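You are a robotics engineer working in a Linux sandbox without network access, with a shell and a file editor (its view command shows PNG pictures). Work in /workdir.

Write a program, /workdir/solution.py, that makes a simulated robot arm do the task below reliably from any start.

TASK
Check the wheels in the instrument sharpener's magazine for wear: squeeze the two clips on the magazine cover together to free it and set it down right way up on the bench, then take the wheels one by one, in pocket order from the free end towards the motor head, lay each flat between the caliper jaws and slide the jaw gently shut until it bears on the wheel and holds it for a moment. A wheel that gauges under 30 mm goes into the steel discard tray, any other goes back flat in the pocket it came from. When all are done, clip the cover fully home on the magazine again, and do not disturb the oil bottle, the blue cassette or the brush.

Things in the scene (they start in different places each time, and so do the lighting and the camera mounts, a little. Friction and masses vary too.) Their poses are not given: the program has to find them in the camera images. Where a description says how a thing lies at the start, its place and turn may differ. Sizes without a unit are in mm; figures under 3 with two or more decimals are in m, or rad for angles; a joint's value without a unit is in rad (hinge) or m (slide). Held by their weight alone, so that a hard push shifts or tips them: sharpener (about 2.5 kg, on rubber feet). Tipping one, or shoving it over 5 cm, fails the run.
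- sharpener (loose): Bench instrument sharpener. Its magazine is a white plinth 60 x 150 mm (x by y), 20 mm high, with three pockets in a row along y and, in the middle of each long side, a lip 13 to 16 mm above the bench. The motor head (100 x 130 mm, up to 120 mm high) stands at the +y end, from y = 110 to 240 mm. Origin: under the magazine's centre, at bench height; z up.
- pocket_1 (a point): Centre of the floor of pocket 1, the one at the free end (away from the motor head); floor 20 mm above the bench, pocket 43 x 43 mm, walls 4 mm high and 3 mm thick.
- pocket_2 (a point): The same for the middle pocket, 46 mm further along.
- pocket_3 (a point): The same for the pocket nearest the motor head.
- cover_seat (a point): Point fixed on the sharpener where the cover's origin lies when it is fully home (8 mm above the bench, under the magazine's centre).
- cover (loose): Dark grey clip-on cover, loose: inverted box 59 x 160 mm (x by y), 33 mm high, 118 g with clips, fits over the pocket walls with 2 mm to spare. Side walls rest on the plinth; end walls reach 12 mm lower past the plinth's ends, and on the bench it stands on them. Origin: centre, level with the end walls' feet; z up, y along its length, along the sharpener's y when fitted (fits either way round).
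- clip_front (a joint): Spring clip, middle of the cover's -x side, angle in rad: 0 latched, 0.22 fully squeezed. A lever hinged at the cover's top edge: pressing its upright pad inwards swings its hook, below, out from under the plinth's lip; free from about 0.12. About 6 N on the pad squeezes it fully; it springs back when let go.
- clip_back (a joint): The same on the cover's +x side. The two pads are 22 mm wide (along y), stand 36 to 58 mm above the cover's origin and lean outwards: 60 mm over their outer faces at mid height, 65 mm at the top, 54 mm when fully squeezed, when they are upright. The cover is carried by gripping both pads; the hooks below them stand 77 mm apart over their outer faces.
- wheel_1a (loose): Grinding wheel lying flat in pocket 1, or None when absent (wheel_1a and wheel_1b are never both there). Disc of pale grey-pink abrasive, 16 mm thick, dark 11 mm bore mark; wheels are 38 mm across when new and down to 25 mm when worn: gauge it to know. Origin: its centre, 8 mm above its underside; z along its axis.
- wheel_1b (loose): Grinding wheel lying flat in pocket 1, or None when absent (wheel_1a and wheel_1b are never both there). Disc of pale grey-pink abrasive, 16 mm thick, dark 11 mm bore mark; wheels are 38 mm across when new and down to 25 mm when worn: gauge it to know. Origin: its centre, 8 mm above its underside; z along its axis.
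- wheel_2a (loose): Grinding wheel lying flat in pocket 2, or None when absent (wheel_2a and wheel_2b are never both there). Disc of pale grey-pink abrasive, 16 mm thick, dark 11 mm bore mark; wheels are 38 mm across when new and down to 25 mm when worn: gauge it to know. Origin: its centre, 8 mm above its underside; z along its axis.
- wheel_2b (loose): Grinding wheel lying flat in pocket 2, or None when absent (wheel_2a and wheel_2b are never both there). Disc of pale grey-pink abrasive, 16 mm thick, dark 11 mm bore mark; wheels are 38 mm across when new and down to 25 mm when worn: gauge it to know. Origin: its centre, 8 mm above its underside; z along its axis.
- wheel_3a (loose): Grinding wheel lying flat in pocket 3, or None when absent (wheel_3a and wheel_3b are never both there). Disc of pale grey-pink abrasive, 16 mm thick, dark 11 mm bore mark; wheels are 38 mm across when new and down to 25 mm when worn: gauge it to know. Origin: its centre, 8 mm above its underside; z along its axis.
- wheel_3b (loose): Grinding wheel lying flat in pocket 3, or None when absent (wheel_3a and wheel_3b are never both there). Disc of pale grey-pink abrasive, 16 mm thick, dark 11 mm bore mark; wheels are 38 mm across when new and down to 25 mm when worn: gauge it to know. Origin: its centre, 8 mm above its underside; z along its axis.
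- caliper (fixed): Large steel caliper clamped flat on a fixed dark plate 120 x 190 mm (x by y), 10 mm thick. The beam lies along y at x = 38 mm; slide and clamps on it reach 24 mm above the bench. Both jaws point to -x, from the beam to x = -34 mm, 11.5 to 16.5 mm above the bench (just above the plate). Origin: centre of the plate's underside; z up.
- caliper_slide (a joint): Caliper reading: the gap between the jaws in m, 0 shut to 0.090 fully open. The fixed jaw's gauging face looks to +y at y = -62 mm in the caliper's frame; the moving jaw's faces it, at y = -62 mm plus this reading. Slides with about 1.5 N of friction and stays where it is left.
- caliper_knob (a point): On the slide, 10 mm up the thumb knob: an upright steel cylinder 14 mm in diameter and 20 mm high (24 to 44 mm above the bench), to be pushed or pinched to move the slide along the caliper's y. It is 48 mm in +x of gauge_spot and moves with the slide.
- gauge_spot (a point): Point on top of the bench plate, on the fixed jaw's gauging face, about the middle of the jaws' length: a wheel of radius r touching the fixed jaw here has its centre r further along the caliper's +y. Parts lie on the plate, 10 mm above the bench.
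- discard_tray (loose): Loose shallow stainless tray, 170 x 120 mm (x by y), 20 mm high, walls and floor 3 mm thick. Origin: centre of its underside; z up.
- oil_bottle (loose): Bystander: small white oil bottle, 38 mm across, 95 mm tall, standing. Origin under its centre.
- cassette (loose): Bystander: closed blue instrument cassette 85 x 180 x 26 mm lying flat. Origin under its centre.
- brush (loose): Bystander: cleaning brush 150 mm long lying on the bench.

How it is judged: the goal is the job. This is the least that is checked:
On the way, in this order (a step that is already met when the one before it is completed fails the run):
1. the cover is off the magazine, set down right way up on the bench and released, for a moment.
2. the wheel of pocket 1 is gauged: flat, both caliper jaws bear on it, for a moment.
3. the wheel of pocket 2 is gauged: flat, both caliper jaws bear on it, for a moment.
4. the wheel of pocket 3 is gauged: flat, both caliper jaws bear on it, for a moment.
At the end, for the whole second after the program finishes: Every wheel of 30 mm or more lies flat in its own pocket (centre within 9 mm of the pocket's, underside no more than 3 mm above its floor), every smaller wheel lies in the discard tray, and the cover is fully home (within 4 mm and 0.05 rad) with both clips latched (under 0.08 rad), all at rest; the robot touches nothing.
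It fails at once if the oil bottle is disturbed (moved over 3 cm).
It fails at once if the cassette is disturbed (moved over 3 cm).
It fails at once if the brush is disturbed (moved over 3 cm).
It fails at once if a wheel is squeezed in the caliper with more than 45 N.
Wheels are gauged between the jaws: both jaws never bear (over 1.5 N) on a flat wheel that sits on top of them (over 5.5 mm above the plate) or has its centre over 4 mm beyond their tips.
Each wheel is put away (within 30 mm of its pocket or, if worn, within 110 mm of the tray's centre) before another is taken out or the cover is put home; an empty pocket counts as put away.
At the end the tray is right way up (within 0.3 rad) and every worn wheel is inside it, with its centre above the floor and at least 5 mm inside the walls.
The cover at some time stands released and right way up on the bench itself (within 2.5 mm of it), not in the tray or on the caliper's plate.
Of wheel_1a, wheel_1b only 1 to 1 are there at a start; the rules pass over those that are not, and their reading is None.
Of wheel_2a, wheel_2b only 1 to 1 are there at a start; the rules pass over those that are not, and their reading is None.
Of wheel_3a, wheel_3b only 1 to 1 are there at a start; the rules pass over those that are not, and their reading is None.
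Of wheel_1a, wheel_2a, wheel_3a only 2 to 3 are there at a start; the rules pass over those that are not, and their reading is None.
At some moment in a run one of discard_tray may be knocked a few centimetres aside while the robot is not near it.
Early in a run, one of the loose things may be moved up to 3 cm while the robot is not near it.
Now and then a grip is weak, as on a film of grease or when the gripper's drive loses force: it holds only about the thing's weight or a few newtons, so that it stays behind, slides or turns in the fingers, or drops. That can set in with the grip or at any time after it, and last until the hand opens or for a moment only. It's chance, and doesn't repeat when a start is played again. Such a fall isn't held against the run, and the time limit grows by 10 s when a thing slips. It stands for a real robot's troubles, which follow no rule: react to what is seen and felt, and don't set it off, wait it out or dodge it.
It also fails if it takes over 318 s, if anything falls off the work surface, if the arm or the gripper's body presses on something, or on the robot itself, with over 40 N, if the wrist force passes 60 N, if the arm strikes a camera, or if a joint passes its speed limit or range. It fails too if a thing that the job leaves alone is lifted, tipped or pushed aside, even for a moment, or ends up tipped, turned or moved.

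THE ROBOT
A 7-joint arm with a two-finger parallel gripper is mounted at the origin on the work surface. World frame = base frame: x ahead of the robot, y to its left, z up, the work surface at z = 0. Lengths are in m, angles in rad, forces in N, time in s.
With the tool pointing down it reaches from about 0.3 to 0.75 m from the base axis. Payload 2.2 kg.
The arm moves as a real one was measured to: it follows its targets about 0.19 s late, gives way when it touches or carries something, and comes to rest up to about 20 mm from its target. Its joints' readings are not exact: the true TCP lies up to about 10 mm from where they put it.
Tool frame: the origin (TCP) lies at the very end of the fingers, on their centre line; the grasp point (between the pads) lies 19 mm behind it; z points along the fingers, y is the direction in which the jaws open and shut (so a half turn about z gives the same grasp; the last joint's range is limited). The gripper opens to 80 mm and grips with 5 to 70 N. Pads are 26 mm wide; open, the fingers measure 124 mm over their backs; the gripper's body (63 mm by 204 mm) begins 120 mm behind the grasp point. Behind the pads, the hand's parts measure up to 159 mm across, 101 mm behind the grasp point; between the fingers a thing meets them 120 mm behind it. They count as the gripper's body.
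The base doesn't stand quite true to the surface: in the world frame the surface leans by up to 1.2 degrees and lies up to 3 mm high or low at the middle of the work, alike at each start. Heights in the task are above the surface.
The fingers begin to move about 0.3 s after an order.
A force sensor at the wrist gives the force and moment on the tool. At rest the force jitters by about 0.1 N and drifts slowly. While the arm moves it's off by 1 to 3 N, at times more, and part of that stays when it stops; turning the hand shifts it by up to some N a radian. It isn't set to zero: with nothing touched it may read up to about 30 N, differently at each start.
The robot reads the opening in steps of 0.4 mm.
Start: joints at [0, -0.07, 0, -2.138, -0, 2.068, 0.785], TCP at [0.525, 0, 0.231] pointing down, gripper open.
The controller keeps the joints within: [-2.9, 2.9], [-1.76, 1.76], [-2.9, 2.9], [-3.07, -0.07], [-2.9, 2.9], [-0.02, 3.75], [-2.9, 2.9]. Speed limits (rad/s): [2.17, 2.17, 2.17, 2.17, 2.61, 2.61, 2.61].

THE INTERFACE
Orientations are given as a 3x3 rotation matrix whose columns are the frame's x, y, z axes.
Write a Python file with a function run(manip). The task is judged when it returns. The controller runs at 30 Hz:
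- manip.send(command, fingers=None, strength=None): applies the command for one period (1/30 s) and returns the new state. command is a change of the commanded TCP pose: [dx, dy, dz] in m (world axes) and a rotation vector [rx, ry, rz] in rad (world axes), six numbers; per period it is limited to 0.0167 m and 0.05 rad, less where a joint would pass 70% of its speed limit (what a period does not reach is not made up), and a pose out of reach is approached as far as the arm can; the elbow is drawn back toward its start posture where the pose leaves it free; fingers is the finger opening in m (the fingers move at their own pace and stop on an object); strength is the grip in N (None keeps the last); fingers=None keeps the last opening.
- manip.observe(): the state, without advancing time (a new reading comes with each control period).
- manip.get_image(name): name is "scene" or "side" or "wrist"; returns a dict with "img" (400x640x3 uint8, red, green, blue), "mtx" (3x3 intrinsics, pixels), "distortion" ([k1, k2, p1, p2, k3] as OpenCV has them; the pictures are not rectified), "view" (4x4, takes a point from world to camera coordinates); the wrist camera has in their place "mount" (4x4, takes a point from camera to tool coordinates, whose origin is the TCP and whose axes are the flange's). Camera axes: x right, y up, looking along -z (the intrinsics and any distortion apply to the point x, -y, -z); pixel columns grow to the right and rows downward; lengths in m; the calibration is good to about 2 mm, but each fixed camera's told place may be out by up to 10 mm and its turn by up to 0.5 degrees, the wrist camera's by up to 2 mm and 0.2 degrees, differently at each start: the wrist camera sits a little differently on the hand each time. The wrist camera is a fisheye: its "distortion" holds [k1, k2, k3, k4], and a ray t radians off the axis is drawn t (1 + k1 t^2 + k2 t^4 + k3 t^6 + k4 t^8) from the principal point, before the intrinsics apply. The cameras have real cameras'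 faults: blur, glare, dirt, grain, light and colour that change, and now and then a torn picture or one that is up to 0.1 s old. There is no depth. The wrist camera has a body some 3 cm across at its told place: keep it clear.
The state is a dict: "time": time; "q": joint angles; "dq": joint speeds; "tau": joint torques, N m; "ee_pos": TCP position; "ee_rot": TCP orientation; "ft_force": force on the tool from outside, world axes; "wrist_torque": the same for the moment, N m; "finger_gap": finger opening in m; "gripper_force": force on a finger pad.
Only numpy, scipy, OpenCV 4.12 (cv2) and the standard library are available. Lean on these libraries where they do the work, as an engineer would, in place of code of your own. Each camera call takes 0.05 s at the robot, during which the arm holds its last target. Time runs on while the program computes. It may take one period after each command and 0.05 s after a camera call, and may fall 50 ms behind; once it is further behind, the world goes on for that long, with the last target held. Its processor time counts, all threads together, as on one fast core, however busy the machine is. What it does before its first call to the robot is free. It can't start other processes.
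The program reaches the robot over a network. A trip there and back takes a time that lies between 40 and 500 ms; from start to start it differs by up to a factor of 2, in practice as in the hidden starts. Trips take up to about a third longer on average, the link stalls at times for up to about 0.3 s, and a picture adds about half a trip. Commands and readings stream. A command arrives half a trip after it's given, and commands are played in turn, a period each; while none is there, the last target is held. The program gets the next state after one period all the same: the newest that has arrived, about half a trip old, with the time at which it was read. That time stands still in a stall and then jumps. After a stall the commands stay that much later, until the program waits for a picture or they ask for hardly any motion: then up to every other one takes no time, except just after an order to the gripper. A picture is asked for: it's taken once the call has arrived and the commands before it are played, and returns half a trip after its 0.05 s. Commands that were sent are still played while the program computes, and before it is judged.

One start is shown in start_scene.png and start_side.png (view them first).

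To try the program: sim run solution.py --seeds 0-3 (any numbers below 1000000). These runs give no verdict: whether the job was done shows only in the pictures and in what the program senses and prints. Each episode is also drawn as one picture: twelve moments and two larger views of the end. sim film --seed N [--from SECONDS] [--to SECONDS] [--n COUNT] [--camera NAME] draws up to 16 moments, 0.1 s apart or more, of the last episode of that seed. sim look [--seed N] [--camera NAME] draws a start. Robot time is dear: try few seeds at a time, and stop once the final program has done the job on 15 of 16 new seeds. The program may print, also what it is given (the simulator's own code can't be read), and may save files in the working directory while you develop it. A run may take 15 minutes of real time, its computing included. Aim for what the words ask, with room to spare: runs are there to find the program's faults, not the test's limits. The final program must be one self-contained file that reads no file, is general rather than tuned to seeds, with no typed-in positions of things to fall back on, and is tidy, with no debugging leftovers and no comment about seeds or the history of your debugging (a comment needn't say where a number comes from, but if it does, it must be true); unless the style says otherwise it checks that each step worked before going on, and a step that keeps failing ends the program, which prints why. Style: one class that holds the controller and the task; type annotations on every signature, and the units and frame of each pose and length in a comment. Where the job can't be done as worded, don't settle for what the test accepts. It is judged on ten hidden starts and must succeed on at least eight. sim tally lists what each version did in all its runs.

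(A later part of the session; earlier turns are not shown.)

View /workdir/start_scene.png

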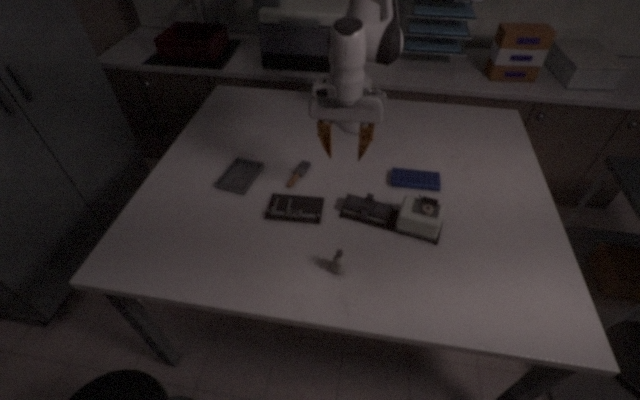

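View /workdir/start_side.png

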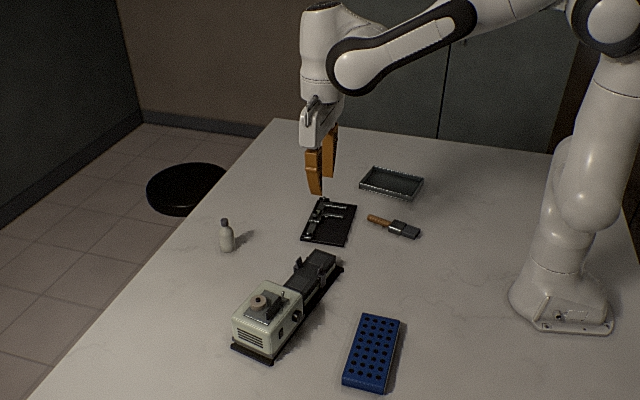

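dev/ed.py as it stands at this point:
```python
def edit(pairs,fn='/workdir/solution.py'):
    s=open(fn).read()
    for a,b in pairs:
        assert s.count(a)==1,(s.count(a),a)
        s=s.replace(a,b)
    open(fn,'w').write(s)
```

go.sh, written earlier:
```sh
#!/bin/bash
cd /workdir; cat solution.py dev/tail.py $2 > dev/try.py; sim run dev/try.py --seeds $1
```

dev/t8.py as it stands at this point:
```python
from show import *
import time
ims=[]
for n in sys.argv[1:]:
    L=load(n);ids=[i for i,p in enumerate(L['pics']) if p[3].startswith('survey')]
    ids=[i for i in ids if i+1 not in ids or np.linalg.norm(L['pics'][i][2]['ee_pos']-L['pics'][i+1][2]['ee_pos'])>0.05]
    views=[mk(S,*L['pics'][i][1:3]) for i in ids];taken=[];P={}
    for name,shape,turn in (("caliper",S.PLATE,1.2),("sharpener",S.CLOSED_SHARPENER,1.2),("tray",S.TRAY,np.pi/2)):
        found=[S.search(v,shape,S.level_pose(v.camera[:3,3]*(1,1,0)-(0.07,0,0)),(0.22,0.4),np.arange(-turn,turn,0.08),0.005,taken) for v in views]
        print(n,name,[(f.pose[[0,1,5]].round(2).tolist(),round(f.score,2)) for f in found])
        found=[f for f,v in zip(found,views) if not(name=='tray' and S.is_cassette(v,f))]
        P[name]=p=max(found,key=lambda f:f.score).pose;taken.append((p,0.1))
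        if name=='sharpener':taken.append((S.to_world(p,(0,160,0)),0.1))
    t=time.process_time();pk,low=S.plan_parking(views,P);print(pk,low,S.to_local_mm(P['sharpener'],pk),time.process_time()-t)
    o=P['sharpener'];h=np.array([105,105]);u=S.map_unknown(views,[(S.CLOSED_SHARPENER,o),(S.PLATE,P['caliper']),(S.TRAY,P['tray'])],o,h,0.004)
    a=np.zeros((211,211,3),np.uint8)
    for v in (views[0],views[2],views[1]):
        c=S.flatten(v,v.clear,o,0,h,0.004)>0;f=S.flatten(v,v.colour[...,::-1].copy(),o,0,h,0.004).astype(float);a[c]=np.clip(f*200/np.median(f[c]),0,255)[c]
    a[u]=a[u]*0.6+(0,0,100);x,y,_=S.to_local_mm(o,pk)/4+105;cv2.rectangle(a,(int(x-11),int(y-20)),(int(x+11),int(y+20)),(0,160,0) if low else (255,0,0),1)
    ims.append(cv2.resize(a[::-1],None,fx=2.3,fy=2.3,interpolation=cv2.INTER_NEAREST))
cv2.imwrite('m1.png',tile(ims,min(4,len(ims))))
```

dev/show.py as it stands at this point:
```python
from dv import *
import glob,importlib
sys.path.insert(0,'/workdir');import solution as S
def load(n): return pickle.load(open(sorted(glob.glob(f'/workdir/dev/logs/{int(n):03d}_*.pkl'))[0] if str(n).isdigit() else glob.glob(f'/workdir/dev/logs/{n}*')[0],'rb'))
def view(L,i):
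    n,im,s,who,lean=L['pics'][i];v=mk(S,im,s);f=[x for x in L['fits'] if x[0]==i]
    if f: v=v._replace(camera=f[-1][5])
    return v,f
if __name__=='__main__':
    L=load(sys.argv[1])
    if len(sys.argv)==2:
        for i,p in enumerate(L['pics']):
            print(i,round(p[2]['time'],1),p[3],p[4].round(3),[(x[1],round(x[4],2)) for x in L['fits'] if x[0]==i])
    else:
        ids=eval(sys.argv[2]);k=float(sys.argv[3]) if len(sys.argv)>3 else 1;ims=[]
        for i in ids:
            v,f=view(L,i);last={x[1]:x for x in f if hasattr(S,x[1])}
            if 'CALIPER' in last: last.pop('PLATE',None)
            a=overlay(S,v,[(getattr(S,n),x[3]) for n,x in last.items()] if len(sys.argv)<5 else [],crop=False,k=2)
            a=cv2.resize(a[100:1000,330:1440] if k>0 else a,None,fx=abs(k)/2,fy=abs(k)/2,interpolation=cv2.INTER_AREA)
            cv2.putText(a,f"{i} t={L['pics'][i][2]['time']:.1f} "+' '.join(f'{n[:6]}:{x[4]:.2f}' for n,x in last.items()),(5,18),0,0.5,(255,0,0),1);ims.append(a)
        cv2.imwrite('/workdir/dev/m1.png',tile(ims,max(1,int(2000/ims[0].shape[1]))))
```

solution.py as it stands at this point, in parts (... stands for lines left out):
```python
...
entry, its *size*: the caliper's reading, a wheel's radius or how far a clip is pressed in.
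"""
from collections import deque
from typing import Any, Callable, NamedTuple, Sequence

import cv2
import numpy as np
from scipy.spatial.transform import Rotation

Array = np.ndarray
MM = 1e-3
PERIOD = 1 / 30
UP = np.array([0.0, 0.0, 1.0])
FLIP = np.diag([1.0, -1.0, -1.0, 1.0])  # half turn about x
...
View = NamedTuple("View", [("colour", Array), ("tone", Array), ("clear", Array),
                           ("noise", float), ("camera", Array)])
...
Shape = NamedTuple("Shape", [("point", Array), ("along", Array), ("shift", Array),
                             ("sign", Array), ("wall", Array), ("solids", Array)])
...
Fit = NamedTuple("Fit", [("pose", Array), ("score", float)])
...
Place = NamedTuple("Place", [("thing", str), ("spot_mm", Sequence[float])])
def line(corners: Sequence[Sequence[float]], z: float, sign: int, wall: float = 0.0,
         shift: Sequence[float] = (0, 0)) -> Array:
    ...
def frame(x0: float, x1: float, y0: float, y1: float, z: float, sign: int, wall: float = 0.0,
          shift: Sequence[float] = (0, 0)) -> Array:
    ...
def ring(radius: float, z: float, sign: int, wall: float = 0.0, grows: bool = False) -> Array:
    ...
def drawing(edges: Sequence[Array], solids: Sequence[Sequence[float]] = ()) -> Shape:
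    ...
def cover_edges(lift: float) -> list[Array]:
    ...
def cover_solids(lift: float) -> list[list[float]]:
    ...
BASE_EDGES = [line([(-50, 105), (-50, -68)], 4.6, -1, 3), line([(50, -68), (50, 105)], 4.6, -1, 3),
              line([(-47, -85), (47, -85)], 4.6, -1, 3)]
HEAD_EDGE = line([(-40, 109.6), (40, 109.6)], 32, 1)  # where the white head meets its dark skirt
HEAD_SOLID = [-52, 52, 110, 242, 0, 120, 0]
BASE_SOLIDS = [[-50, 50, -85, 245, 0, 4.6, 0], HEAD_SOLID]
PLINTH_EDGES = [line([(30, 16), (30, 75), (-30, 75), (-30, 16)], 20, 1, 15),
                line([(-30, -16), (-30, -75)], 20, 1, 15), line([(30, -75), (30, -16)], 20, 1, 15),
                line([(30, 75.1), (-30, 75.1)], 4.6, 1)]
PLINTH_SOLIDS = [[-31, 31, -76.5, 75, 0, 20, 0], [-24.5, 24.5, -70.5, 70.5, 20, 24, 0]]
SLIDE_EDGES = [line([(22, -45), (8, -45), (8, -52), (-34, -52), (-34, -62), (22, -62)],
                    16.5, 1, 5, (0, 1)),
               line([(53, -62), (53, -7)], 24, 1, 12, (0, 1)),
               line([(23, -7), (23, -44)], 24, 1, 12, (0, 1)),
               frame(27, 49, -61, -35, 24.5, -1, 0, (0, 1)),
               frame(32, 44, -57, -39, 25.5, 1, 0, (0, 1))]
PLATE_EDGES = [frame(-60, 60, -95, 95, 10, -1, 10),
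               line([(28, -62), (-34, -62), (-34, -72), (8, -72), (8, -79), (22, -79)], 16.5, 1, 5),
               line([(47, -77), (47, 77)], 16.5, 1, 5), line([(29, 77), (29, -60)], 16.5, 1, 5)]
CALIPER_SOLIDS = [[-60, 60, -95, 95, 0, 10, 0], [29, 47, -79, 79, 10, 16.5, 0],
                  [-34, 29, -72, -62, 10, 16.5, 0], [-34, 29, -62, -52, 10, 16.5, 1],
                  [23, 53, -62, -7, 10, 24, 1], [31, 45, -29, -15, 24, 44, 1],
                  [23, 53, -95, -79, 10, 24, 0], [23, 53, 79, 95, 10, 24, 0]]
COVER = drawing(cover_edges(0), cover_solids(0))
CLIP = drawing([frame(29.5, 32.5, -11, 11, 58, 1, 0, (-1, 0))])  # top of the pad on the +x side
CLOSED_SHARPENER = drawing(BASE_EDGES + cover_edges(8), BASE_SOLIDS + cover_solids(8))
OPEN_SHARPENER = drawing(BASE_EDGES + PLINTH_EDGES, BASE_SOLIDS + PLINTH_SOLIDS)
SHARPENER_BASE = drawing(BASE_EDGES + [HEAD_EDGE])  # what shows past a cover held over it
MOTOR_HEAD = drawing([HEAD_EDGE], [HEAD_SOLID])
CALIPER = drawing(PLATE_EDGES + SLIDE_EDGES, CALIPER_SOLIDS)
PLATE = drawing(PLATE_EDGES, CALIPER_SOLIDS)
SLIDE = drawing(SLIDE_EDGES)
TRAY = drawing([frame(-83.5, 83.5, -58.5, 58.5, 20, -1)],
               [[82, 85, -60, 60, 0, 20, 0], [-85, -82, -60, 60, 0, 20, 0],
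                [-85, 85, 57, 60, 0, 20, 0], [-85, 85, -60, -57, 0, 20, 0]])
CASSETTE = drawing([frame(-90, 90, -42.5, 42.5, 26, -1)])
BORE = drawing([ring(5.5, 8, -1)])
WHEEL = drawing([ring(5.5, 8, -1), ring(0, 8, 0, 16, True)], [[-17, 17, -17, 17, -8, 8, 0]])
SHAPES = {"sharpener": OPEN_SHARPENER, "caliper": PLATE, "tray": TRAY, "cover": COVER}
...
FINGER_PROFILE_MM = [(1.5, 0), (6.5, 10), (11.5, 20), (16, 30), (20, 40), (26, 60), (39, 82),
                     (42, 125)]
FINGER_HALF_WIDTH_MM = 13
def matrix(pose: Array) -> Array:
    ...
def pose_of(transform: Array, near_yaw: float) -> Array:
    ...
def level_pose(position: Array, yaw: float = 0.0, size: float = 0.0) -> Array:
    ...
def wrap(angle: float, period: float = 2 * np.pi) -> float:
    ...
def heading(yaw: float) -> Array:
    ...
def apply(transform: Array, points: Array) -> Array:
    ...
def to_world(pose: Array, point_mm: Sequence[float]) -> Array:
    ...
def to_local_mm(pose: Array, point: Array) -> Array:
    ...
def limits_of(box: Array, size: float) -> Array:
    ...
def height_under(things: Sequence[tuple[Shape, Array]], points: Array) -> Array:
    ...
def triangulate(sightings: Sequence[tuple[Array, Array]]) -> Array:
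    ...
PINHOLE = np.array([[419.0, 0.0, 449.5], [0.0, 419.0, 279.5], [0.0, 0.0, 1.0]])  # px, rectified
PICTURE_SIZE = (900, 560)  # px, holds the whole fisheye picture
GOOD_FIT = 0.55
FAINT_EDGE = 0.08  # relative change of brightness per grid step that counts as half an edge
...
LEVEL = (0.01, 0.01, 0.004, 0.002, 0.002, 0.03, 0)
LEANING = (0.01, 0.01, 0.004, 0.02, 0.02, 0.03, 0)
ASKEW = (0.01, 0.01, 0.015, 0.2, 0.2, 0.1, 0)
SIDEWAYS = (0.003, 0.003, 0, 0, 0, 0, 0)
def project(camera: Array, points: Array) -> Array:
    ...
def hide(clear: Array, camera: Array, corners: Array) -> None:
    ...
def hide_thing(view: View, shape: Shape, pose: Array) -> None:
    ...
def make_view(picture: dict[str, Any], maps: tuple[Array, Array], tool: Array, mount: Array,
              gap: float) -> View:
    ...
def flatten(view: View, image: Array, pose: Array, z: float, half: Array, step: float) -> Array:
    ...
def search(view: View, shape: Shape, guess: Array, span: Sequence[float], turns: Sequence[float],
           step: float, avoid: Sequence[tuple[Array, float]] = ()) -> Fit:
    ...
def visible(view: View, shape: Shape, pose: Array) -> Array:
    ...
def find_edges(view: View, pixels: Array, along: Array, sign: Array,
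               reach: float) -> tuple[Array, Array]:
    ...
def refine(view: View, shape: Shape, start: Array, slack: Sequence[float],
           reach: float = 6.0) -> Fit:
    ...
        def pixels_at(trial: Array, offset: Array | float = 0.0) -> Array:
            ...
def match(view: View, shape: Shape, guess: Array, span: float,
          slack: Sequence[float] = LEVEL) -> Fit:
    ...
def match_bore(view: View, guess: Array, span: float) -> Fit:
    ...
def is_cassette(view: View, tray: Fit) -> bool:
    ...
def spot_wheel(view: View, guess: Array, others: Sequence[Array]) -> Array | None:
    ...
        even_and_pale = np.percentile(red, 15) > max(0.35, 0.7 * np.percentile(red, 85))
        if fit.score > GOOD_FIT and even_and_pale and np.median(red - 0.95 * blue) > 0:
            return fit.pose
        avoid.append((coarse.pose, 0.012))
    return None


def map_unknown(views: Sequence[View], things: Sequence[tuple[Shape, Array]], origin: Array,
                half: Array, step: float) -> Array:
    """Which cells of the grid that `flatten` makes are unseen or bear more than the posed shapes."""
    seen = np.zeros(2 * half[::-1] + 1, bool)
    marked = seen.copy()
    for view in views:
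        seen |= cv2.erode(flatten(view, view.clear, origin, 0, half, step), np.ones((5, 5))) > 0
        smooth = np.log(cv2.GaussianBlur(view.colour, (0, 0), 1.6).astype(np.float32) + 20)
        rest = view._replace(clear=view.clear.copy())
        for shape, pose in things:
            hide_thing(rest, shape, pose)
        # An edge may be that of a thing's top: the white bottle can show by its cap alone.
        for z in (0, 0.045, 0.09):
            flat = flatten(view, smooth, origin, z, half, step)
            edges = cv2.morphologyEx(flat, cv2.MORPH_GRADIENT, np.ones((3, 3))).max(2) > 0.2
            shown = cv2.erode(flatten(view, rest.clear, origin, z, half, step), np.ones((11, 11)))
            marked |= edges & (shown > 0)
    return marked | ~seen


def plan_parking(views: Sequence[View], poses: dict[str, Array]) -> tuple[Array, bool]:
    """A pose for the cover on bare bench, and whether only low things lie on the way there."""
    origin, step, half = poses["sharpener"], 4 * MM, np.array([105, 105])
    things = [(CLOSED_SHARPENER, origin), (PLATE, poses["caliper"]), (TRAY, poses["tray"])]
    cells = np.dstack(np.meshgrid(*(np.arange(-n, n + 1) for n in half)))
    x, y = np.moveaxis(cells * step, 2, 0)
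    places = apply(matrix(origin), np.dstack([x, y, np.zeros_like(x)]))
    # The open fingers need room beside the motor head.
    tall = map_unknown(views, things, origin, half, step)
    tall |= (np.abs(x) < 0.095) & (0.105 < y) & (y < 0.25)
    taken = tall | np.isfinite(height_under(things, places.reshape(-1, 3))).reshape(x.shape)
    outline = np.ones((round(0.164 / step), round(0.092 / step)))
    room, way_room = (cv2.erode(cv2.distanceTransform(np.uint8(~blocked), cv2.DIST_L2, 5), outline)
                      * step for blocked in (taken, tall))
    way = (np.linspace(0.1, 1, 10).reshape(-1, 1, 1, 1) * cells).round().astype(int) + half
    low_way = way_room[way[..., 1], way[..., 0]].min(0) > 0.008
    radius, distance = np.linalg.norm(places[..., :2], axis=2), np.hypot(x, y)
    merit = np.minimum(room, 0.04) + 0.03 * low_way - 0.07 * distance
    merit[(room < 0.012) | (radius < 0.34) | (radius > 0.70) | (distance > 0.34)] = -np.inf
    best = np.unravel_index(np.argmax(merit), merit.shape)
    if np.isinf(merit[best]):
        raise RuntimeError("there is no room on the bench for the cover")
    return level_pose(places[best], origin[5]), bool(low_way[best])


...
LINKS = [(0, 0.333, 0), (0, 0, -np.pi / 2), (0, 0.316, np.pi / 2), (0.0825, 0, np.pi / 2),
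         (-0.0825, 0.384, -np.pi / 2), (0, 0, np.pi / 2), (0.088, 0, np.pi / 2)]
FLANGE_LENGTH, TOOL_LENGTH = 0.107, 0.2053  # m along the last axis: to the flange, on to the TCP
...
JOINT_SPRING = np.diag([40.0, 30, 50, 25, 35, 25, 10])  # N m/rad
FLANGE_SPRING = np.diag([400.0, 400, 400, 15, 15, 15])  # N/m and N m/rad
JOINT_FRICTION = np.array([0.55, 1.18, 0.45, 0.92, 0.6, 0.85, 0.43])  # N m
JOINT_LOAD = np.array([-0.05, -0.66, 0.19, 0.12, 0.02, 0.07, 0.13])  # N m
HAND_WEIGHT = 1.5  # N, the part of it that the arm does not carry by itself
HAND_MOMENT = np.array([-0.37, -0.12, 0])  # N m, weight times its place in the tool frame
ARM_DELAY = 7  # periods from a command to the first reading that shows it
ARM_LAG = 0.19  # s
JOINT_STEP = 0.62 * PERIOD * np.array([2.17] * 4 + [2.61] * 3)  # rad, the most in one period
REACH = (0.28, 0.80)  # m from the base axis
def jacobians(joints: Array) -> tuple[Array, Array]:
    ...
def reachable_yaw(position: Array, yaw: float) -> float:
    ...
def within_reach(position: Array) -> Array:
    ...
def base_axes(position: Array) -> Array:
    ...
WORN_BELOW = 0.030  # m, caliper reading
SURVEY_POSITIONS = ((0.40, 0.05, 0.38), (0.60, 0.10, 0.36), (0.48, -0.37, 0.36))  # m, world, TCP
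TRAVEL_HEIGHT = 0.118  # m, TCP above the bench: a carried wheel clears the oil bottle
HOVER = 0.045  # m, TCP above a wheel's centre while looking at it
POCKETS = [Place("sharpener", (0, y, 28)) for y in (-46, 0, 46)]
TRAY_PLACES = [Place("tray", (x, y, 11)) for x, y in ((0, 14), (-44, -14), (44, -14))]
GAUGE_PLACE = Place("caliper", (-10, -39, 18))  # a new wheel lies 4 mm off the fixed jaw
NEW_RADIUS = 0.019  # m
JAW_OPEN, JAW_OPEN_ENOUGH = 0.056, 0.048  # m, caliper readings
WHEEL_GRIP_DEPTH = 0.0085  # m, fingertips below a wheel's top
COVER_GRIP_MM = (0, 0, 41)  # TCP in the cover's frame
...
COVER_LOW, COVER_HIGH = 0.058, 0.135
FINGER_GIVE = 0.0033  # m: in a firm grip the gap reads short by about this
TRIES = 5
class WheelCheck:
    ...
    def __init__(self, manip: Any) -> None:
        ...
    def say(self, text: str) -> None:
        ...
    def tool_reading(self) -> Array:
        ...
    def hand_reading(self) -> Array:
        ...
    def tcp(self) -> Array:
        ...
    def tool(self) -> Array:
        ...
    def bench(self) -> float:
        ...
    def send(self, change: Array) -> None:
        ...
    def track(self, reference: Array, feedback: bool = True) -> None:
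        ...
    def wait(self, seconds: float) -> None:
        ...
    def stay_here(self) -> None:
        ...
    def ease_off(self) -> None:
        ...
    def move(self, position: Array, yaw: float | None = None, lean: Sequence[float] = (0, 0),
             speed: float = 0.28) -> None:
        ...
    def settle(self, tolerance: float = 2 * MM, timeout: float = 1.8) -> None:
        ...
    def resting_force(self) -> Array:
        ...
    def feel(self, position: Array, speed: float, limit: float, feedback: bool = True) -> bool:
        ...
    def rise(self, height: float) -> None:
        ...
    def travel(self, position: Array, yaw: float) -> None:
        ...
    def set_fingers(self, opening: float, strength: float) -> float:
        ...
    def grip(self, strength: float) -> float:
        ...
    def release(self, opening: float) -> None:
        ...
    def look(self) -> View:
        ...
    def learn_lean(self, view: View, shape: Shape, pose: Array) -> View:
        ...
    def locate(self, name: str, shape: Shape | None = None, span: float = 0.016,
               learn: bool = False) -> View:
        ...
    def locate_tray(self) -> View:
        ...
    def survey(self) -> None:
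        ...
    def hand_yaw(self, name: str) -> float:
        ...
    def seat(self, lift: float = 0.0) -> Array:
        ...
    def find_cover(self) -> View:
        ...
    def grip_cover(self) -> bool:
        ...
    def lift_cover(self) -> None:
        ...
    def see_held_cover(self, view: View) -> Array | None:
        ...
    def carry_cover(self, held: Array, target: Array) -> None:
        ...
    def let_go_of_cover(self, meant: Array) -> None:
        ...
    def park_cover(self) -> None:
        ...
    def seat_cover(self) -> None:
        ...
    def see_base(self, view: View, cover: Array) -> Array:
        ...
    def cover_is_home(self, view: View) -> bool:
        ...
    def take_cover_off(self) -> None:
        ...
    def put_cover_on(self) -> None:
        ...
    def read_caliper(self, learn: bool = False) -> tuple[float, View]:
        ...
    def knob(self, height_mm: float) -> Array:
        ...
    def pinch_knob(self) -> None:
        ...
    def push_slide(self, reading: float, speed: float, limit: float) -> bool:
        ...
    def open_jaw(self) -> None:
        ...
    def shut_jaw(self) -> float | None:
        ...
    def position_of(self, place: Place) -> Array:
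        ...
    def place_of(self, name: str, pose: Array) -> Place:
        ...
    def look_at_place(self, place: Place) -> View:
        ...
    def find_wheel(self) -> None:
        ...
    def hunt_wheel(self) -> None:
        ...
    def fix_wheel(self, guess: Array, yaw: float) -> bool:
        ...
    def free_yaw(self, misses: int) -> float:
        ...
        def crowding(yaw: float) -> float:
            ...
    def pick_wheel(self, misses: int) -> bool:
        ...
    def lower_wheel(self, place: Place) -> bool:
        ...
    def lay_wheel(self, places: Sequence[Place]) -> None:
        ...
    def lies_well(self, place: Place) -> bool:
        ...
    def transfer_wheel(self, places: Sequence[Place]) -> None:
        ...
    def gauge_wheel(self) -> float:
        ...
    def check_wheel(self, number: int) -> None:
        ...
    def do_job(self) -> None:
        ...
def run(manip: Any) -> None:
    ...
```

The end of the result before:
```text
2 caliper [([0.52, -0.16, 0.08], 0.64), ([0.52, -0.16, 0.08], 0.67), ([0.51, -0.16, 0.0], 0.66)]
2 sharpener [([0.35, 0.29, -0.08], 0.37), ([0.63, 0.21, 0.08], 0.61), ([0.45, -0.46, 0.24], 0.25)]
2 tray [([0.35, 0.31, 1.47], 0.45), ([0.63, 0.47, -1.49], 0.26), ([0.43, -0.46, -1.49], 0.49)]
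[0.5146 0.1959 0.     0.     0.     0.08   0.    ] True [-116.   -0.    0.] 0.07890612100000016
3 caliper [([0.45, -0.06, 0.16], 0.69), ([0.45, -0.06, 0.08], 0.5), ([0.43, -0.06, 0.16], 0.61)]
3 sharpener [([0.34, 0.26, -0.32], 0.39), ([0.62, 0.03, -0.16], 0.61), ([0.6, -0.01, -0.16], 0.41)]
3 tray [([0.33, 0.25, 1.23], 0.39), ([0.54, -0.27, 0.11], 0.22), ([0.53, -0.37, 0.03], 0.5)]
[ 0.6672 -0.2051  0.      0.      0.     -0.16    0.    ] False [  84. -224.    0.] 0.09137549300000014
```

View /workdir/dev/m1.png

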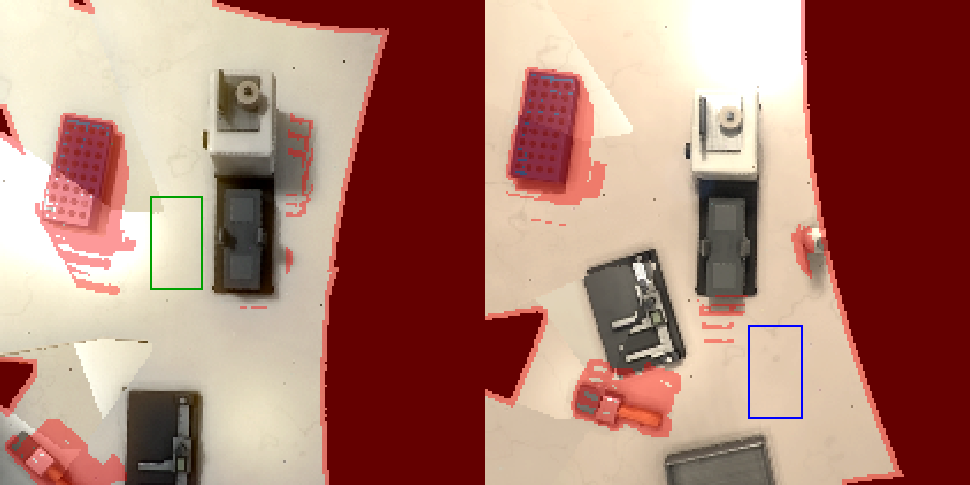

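```bash
cd /workdir/dev; python3 - <<'E'
from ed import edit
s=open('/workdir/solution.py').read()
def between(a,b): i=s.index(a);return s[i:s.index(b,i)]
edit([
(between('def map_unknown(','def plan_parking'),'''def map_unknown(views: Sequence[View], things: Sequence[tuple[Shape, Array]], origin: Array,
                z: float, half: Array, step: float) -> Array:
    """Which cells of a grid that `flatten` makes are unseen or bear more than the posed shapes.

    Above the bench, an edge counts only if every view of the place has one near it.
    """
    seen = np.zeros(2 * half[::-1] + 1, bool)
    marked, bare = seen.copy(), seen.copy()
    for view in views:
        seen |= cv2.erode(flatten(view, view.clear, origin, z, half, step), np.ones((5, 5))) > 0
        rest = view._replace(clear=view.clear.copy())
        for shape, pose in things:
            hide_thing(rest, shape, pose)
        shown = cv2.erode(flatten(view, rest.clear, origin, z, half, step), np.ones((11, 11))) > 0
        smooth = np.log(cv2.GaussianBlur(view.colour, (0, 0), 1.6).astype(np.float32) + 20)
        contrast = cv2.morphologyEx(flatten(view, smooth, origin, z, half, step),
                                    cv2.MORPH_GRADIENT, np.ones((3, 3))).max(2)
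        marked |= shown & (contrast > 0.2)
        bare |= shown & (cv2.dilate(contrast, np.ones((9, 9))) < 0.12) & (z > 0)
    return marked & ~bare | ~seen


'''),
('''    # The open fingers need room beside the motor head.
    tall = map_unknown(views, things, origin, half, step)
    tall |= (np.abs(x) < 0.095) & (0.105 < y) & (y < 0.25)
    taken = tall | np.isfinite(height_under(things, places.reshape(-1, 3))).reshape(x.shape)
''','''    # The white bottle may show by its cap alone. The fingers need room beside the motor head.
    caps = np.uint8(map_unknown(views, things, origin, 0.088, half, step))
    tall = (cv2.dilate(caps, np.ones((7, 7))) > 0) | (np.abs(x) < 0.095) & (0.105 < y) & (y < 0.25)
    taken = (tall | map_unknown(views, things, origin, 0, half, step)
             | np.isfinite(height_under(things, places.reshape(-1, 3))).reshape(x.shape))
'''),
])
E
python3 - <<'E'
s=open('t8.py').read()
s=s.replace("u=S.map_unknown(views,[(S.CLOSED_SHARPENER,o),(S.PLATE,P['caliper']),(S.TRAY,P['tray'])],o,h,0.004)","u,u2=[S.map_unknown(views,[(S.CLOSED_SHARPENER,o),(S.PLATE,P['caliper']),(S.TRAY,P['tray'])],o,z,h,0.004) for z in (0,0.088)]").replace("a[u]=a[u]*0.6+(0,0,100);","a[u]=a[u]*0.6+(0,0,100);a[u2]=a[u2]*0.6+(100,0,0);")
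open('t8.py','w').write(s)
E
python3 t8.py 2 3
```

View /workdir/dev/m1.png

```text
2 caliper [([0.52, -0.16, 0.08], 0.64), ([0.52, -0.16, 0.08], 0.67), ([0.51, -0.16, 0.0], 0.66)]
2 sharpener [([0.35, 0.29, -0.08], 0.37), ([0.63, 0.21, 0.08], 0.61), ([0.45, -0.46, 0.24], 0.25)]
2 tray [([0.35, 0.31, 1.47], 0.45), ([0.63, 0.47, -1.49], 0.26), ([0.43, -0.46, -1.49], 0.49)]
[0.5101 0.0511 0.     0.     0.     0.08   0.    ] True [-132. -144.    0.] 0.10153117899999997
3 caliper [([0.45, -0.06, 0.16], 0.69), ([0.45, -0.06, 0.08], 0.5), ([0.43, -0.06, 0.16], 0.61)]
3 sharpener [([0.34, 0.26, -0.32], 0.39), ([0.62, 0.03, -0.16], 0.61), ([0.6, -0.01, -0.16], 0.41)]
3 tray [([0.33, 0.25, 1.23], 0.39), ([0.54, -0.27, 0.11], 0.22), ([0.53, -0.37, 0.03], 0.5)]
[ 0.6672 -0.2051  0.      0.      0.     -0.16    0.    ] False [  84. -224.    0.] 0.08270340199999993
```

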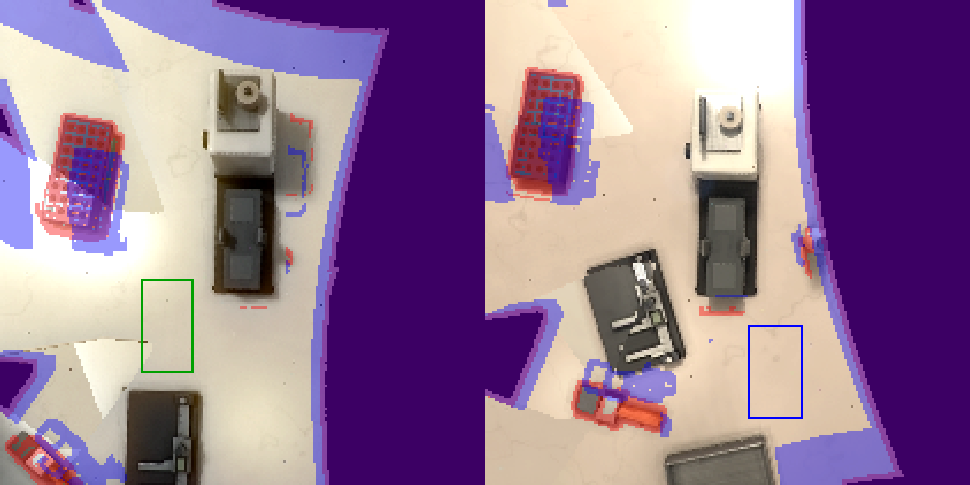

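```bash
cd /workdir/dev; python3 - <<'E'
from ed import edit
s=open('/workdir/solution.py').read()
def between(a,b): i=s.index(a);return s[i:s.index(b,i)]
edit([
(between("    # The white bottle may show","    outline = np.ones"),'''    known = np.isfinite(height_under(things, places.reshape(-1, 3))).reshape(x.shape)
    # The white bottle may show by its cap alone. The fingers need room beside the motor head.
    caps = map_unknown(views, things, origin, 0.088, half, step)
    caps = binary_opening(caps & ~binary_dilation(known, iterations=4), np.ones((2, 2)))
    tall = binary_dilation(caps, iterations=3) | (np.abs(x) < 0.095) & (0.105 < y) & (y < 0.25)
    taken = known | tall | map_unknown(views, things, origin, 0, half, step)
'''),
('from scipy.spatial','from scipy.ndimage import binary_dilation, binary_opening\nfrom scipy.spatial'),
])
E
python3 t8.py 2 3 | grep -v '\[(\['; cd ..; dev/go.sh 2
```

```text
[0.5095 0.0591 0.     0.     0.     0.08   0.    ] True [-132. -136.    0.] 0.10360369700000005
[ 0.6672 -0.2051  0.      0.      0.     -0.16    0.    ] True [  84. -224.    0.] 0.09414440099999988
seed 2: ran (191.4 s, 3.63 s of it while the program computed)
  peaks (forces smoothed over 0.04 s; joint_speed as a share of its limit): {'wrist_N': 8.41, 'joint_speed': 0.51}
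  printed:
      7.3 s  caliper at [ 0.446 -0.06 ] m, turned 0.16 rad
      7.3 s  sharpener at [0.62  0.029] m, turned -0.16 rad
      7.3 s  tray at [ 0.534 -0.367] m, turned 0.03 rad
     37.5 s  the cover stands on the bench
     63.3 s  the jaws hold the wheel with 8.0 N at 26.2 mm
     80.9 s  wheel 1 gauged 26.2 mm and lies in the tray at [-48.4 -16.3] mm
    107.8 s  the jaws hold the wheel with 7.9 N at 34.3 mm
    127.1 s  wheel 2 gauged 34.3 mm and lies in the sharpener at [ 1.4 -1.1] mm
    151.2 s  the jaws hold the wheel with 7.8 N at 38.4 mm
    170.3 s  wheel 3 gauged 38.4 mm and lies in the sharpener at [ 1.6 44.9] mm
    182.1 s  DBG ends [[0.3, -79.5, 49.1], [0.4, 80.5, 49.2]]
    184.7 s  DBG ends [[-0.2, -81.5, 19.3], [-0.3, 78.5, 19.1]]
    185.4 s  DBG ends [[-0.4, -80.6, 19.4], [-0.4, 79.4, 19.2]]
    189.6 s  the cover is [ 0.6 -1.2 -0. ] mm from home, its clips are pressed in by [0.9 0.7] mm
    189.6 s  done
    log dev/logs/004_279f.pkl
seed 2 drawn, picture: /workdir/pics/film_7_2.png
1 run
```

View /workdir/pics/film_7_2.png

```bash
cd /workdir/dev; sed -i 's/\[(x\[1\],round(x\[4\],2)) for x in L\[.fits.\] if x\[0\]==i\]/{k:round(max(x[4] for x in L["fits"] if x[0]==i and x[1]==k),2) for k in dict.fromkeys(x[1] for x in L["fits"] if x[0]==i)}/; s/last={x\[1\]:x for x in f if hasattr(S,x\[1\])}/last={x[1]:x for x in sorted(f,key=lambda x:x[4]) if hasattr(S,x[1])}/' show.py; python3 show.py 4 | cut -c1-170
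```

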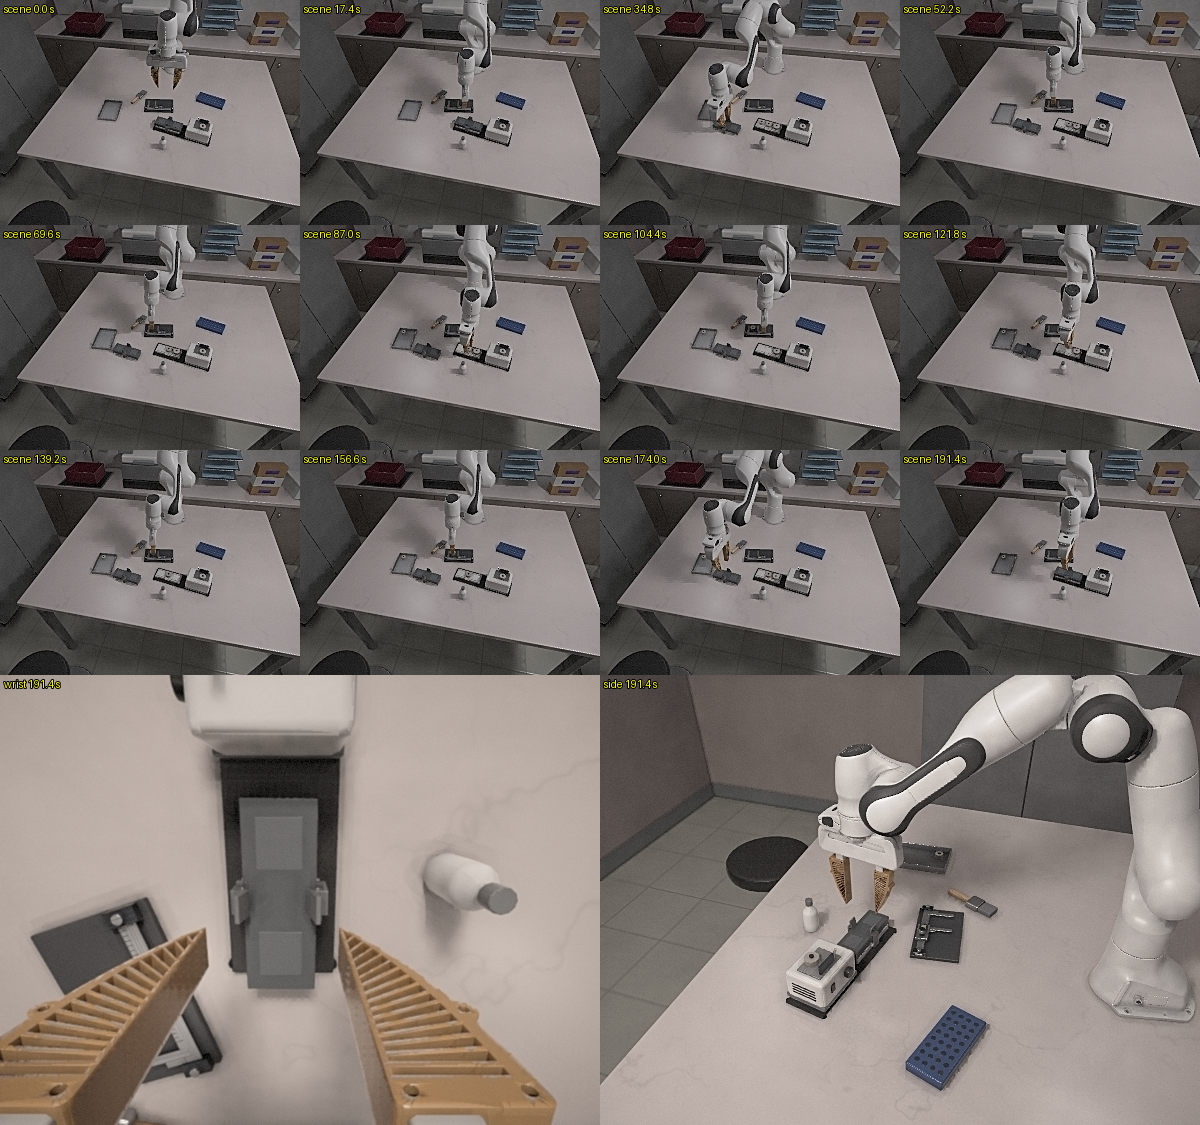

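```text
0 0.1 _init<run<run<main [0. 0.] {}
1 2.3 survey<do_job<run<run [0. 0.] {}
2 4.3 survey<do_job<run<run [0. 0.] {}
3 7.0 survey<do_job<run<run [0. 0.] {}
4 7.2 survey<do_job<run<run [0. 0.] {}
5 7.3 survey<do_job<run<run [0. 0.] {}
6 10.7 locate<do_job<run<run [0. 0.] {'PLATE': 0.9}
7 10.9 locate<read_caliper<do_job<run [-0.017  0.01 ] {}
8 11.1 locate<read_caliper<do_job<run [-0.017  0.01 ] {'PLATE': 0.9, 'CALIPER': 0.99}
9 12.8 locate<read_caliper<pinch_knob<open_jaw [-0.017  0.01 ] {'PLATE': 0.99, 'CALIPER': 0.93}
10 18.5 locate<read_caliper<open_jaw<do_job [-0.014  0.011] {'PLATE': 0.9, 'CALIPER': 0.91}
11 22.8 locate<take_cover_off<do_job<run [-0.014  0.011] {'CLOSED_SHARPENER': 0.89}
12 23.9 find_cover<take_cover_off<do_job<run [-0.018  0.007] {}
13 24.0 find_cover<take_cover_off<do_job<run [-0.018  0.007] {'COVER': 0.8}
14 29.9 park_cover<take_cover_off<do_job<run [-0.018  0.007] {'COVER': 0.8}
15 37.5 find_cover<take_cover_off<do_job<run [-0.018  0.007] {'COVER': 0.82}
16 40.4 locate<look_at_place<find_wheel<transfer_wheel [-0.018  0.007] {'OPEN_SHARPENER': 0.98, 'BORE': 0.93}
17 49.5 locate<look_at_place<lower_wheel<lay_wheel [-0.018  0.007] {'PLATE': 0.97, 'BORE': 0.93}
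18 53.9 locate<look_at_place<find_wheel<transfer_wheel [-0.018  0.007] {'PLATE': 0.92, 'BORE': 0.93}
19 55.5 locate<read_caliper<pinch_knob<shut_jaw [-0.018  0.007] {'PLATE': 0.95, 'CALIPER': 0.91}
20 63.0 locate<read_caliper<shut_jaw<gauge_wheel [-0.016  0.008] {'PLATE': 0.87, 'CALIPER': 0.9, 'BORE': 0.93}
21 66.2 locate<read_caliper<open_jaw<gauge_wheel [-0.016  0.008] {'PLATE': 0.91, 'CALIPER': 0.93}
22 67.7 locate<look_at_place<find_wheel<transfer_wheel [-0.016  0.008] {'PLATE': 0.9, 'BORE': 0.93}
23 74.9 locate_tray<look_at_place<lower_wheel<lay_wheel [-0.016  0.008] {}
24 75.0 locate_tray<look_at_place<lower_wheel<lay_wheel [-0.016  0.008] {'BORE': 0.93}
25 80.9 locate_tray<look_at_place<find_wheel<transfer_wheel [-0.016  0.008] {'BORE': 0.93}
26 85.0 locate<look_at_place<find_wheel<transfer_wheel [-0.016  0.008] {'OPEN_SHARPENER': 0.98, 'BORE': 0.93}
27 93.8 locate<look_at_place<lower_wheel<lay_wheel [-0.016  0.008] {'PLATE': 0.98, 'BORE': 0.93}
28 98.9 locate<look_at_place<find_wheel<transfer_wheel [-0.016  0.008] {}
29 99.0 locate<look_at_place<find_wheel<transfer_wheel [-0.016  0.008] {'PLATE': 0.91, 'BORE': 0.93}
30 100.6 locate<read_caliper<pinch_knob<shut_jaw [-0.016  0.008] {'PLATE': 0.95, 'CALIPER': 0.91}
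31 107.6 locate<read_caliper<shut_jaw<gauge_wheel [-0.014  0.009] {'PLATE': 0.9, 'CALIPER': 0.9, 'BORE': 0.93}
32 110.5 locate<read_caliper<open_jaw<gauge_wheel [-0.014  0.009] {'PLATE': 0.91, 'CALIPER': 0.92}
33 112.0 locate<look_at_place<find_wheel<transfer_wheel [-0.014  0.009] {'PLATE': 0.94, 'BORE': 0.93}
34 121.1 locate<look_at_place<lower_wheel<lay_wheel [-0.014  0.009] {'OPEN_SHARPENER': 0.97, 'BORE': 0.93}
35 127.1 locate<look_at_place<find_wheel<transfer_wheel [-0.014  0.009] {'OPEN_SHARPENER': 0.98, 'BORE': 0.93}
36 128.5 locate<look_at_place<find_wheel<transfer_wheel [-0.014  0.009] {'OPEN_SHARPENER': 0.93, 'BORE': 0.93}
37 137.4 locate<look_at_place<lower_wheel<lay_wheel [-0.014  0.009] {'PLATE': 0.98, 'BORE': 0.93}
38 142.7 locate<look_at_place<find_wheel<transfer_wheel [-0.014  0.009] {'PLATE': 0.91, 'BORE': 0.93}
39 144.2 locate<read_caliper<pinch_knob<shut_jaw [-0.014  0.009] {'PLATE': 0.95, 'CALIPER': 0.92}
40 151.0 locate<read_caliper<shut_jaw<gauge_wheel [-0.013  0.01 ] {'PLATE': 0.93, 'CALIPER': 0.91, 'BORE': 0.93}
41 153.8 locate<read_caliper<open_jaw<gauge_wheel [-0.013  0.01 ] {'PLATE': 0.92, 'CALIPER': 0.91}
42 155.4 locate<look_at_place<find_wheel<transfer_wheel [-0.013  0.01 ] {'PLATE': 0.93, 'BORE': 0.93}
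43 164.5 locate<look_at_place<lower_wheel<lay_wheel [-0.013  0.01 ] {'OPEN_SHARPENER': 0.95, 'BORE': 0.93}
44 170.3 locate<look_at_place<find_wheel<transfer_wheel [-0.013  0.01 ] {'OPEN_SHARPENER': 0.93, 'BORE': 0.93}
45 173.7 find_cover<put_cover_on<do_job<run [-0.013  0.01 ] {'COVER': 0.91}
46 179.1 seat_cover<put_cover_on<do_job<run [-0.013  0.01 ] {'COVER': 0.74}
47 182.1 seat_cover<put_cover_on<do_job<run [-0.013  0.01 ] {'COVER': 0.82, 'SHARPENER_BASE': 0.96}
48 184.7 seat_cover<put_cover_on<do_job<run [-0.013  0.01 ] {'COVER': 0.82, 'SHARPENER_BASE': 0.96}
49 185.4 seat_cover<put_cover_on<do_job<run [-0.013  0.01 ] {'COVER': 0.82, 'SHARPENER_BASE': 0.96}
50 189.6 find_cover<put_cover_on<do_job<run [-0.013  0.01 ] {'COVER': 0.89, 'SHARPENER_BASE': 0.97, 'CLIP': 0.67}
```

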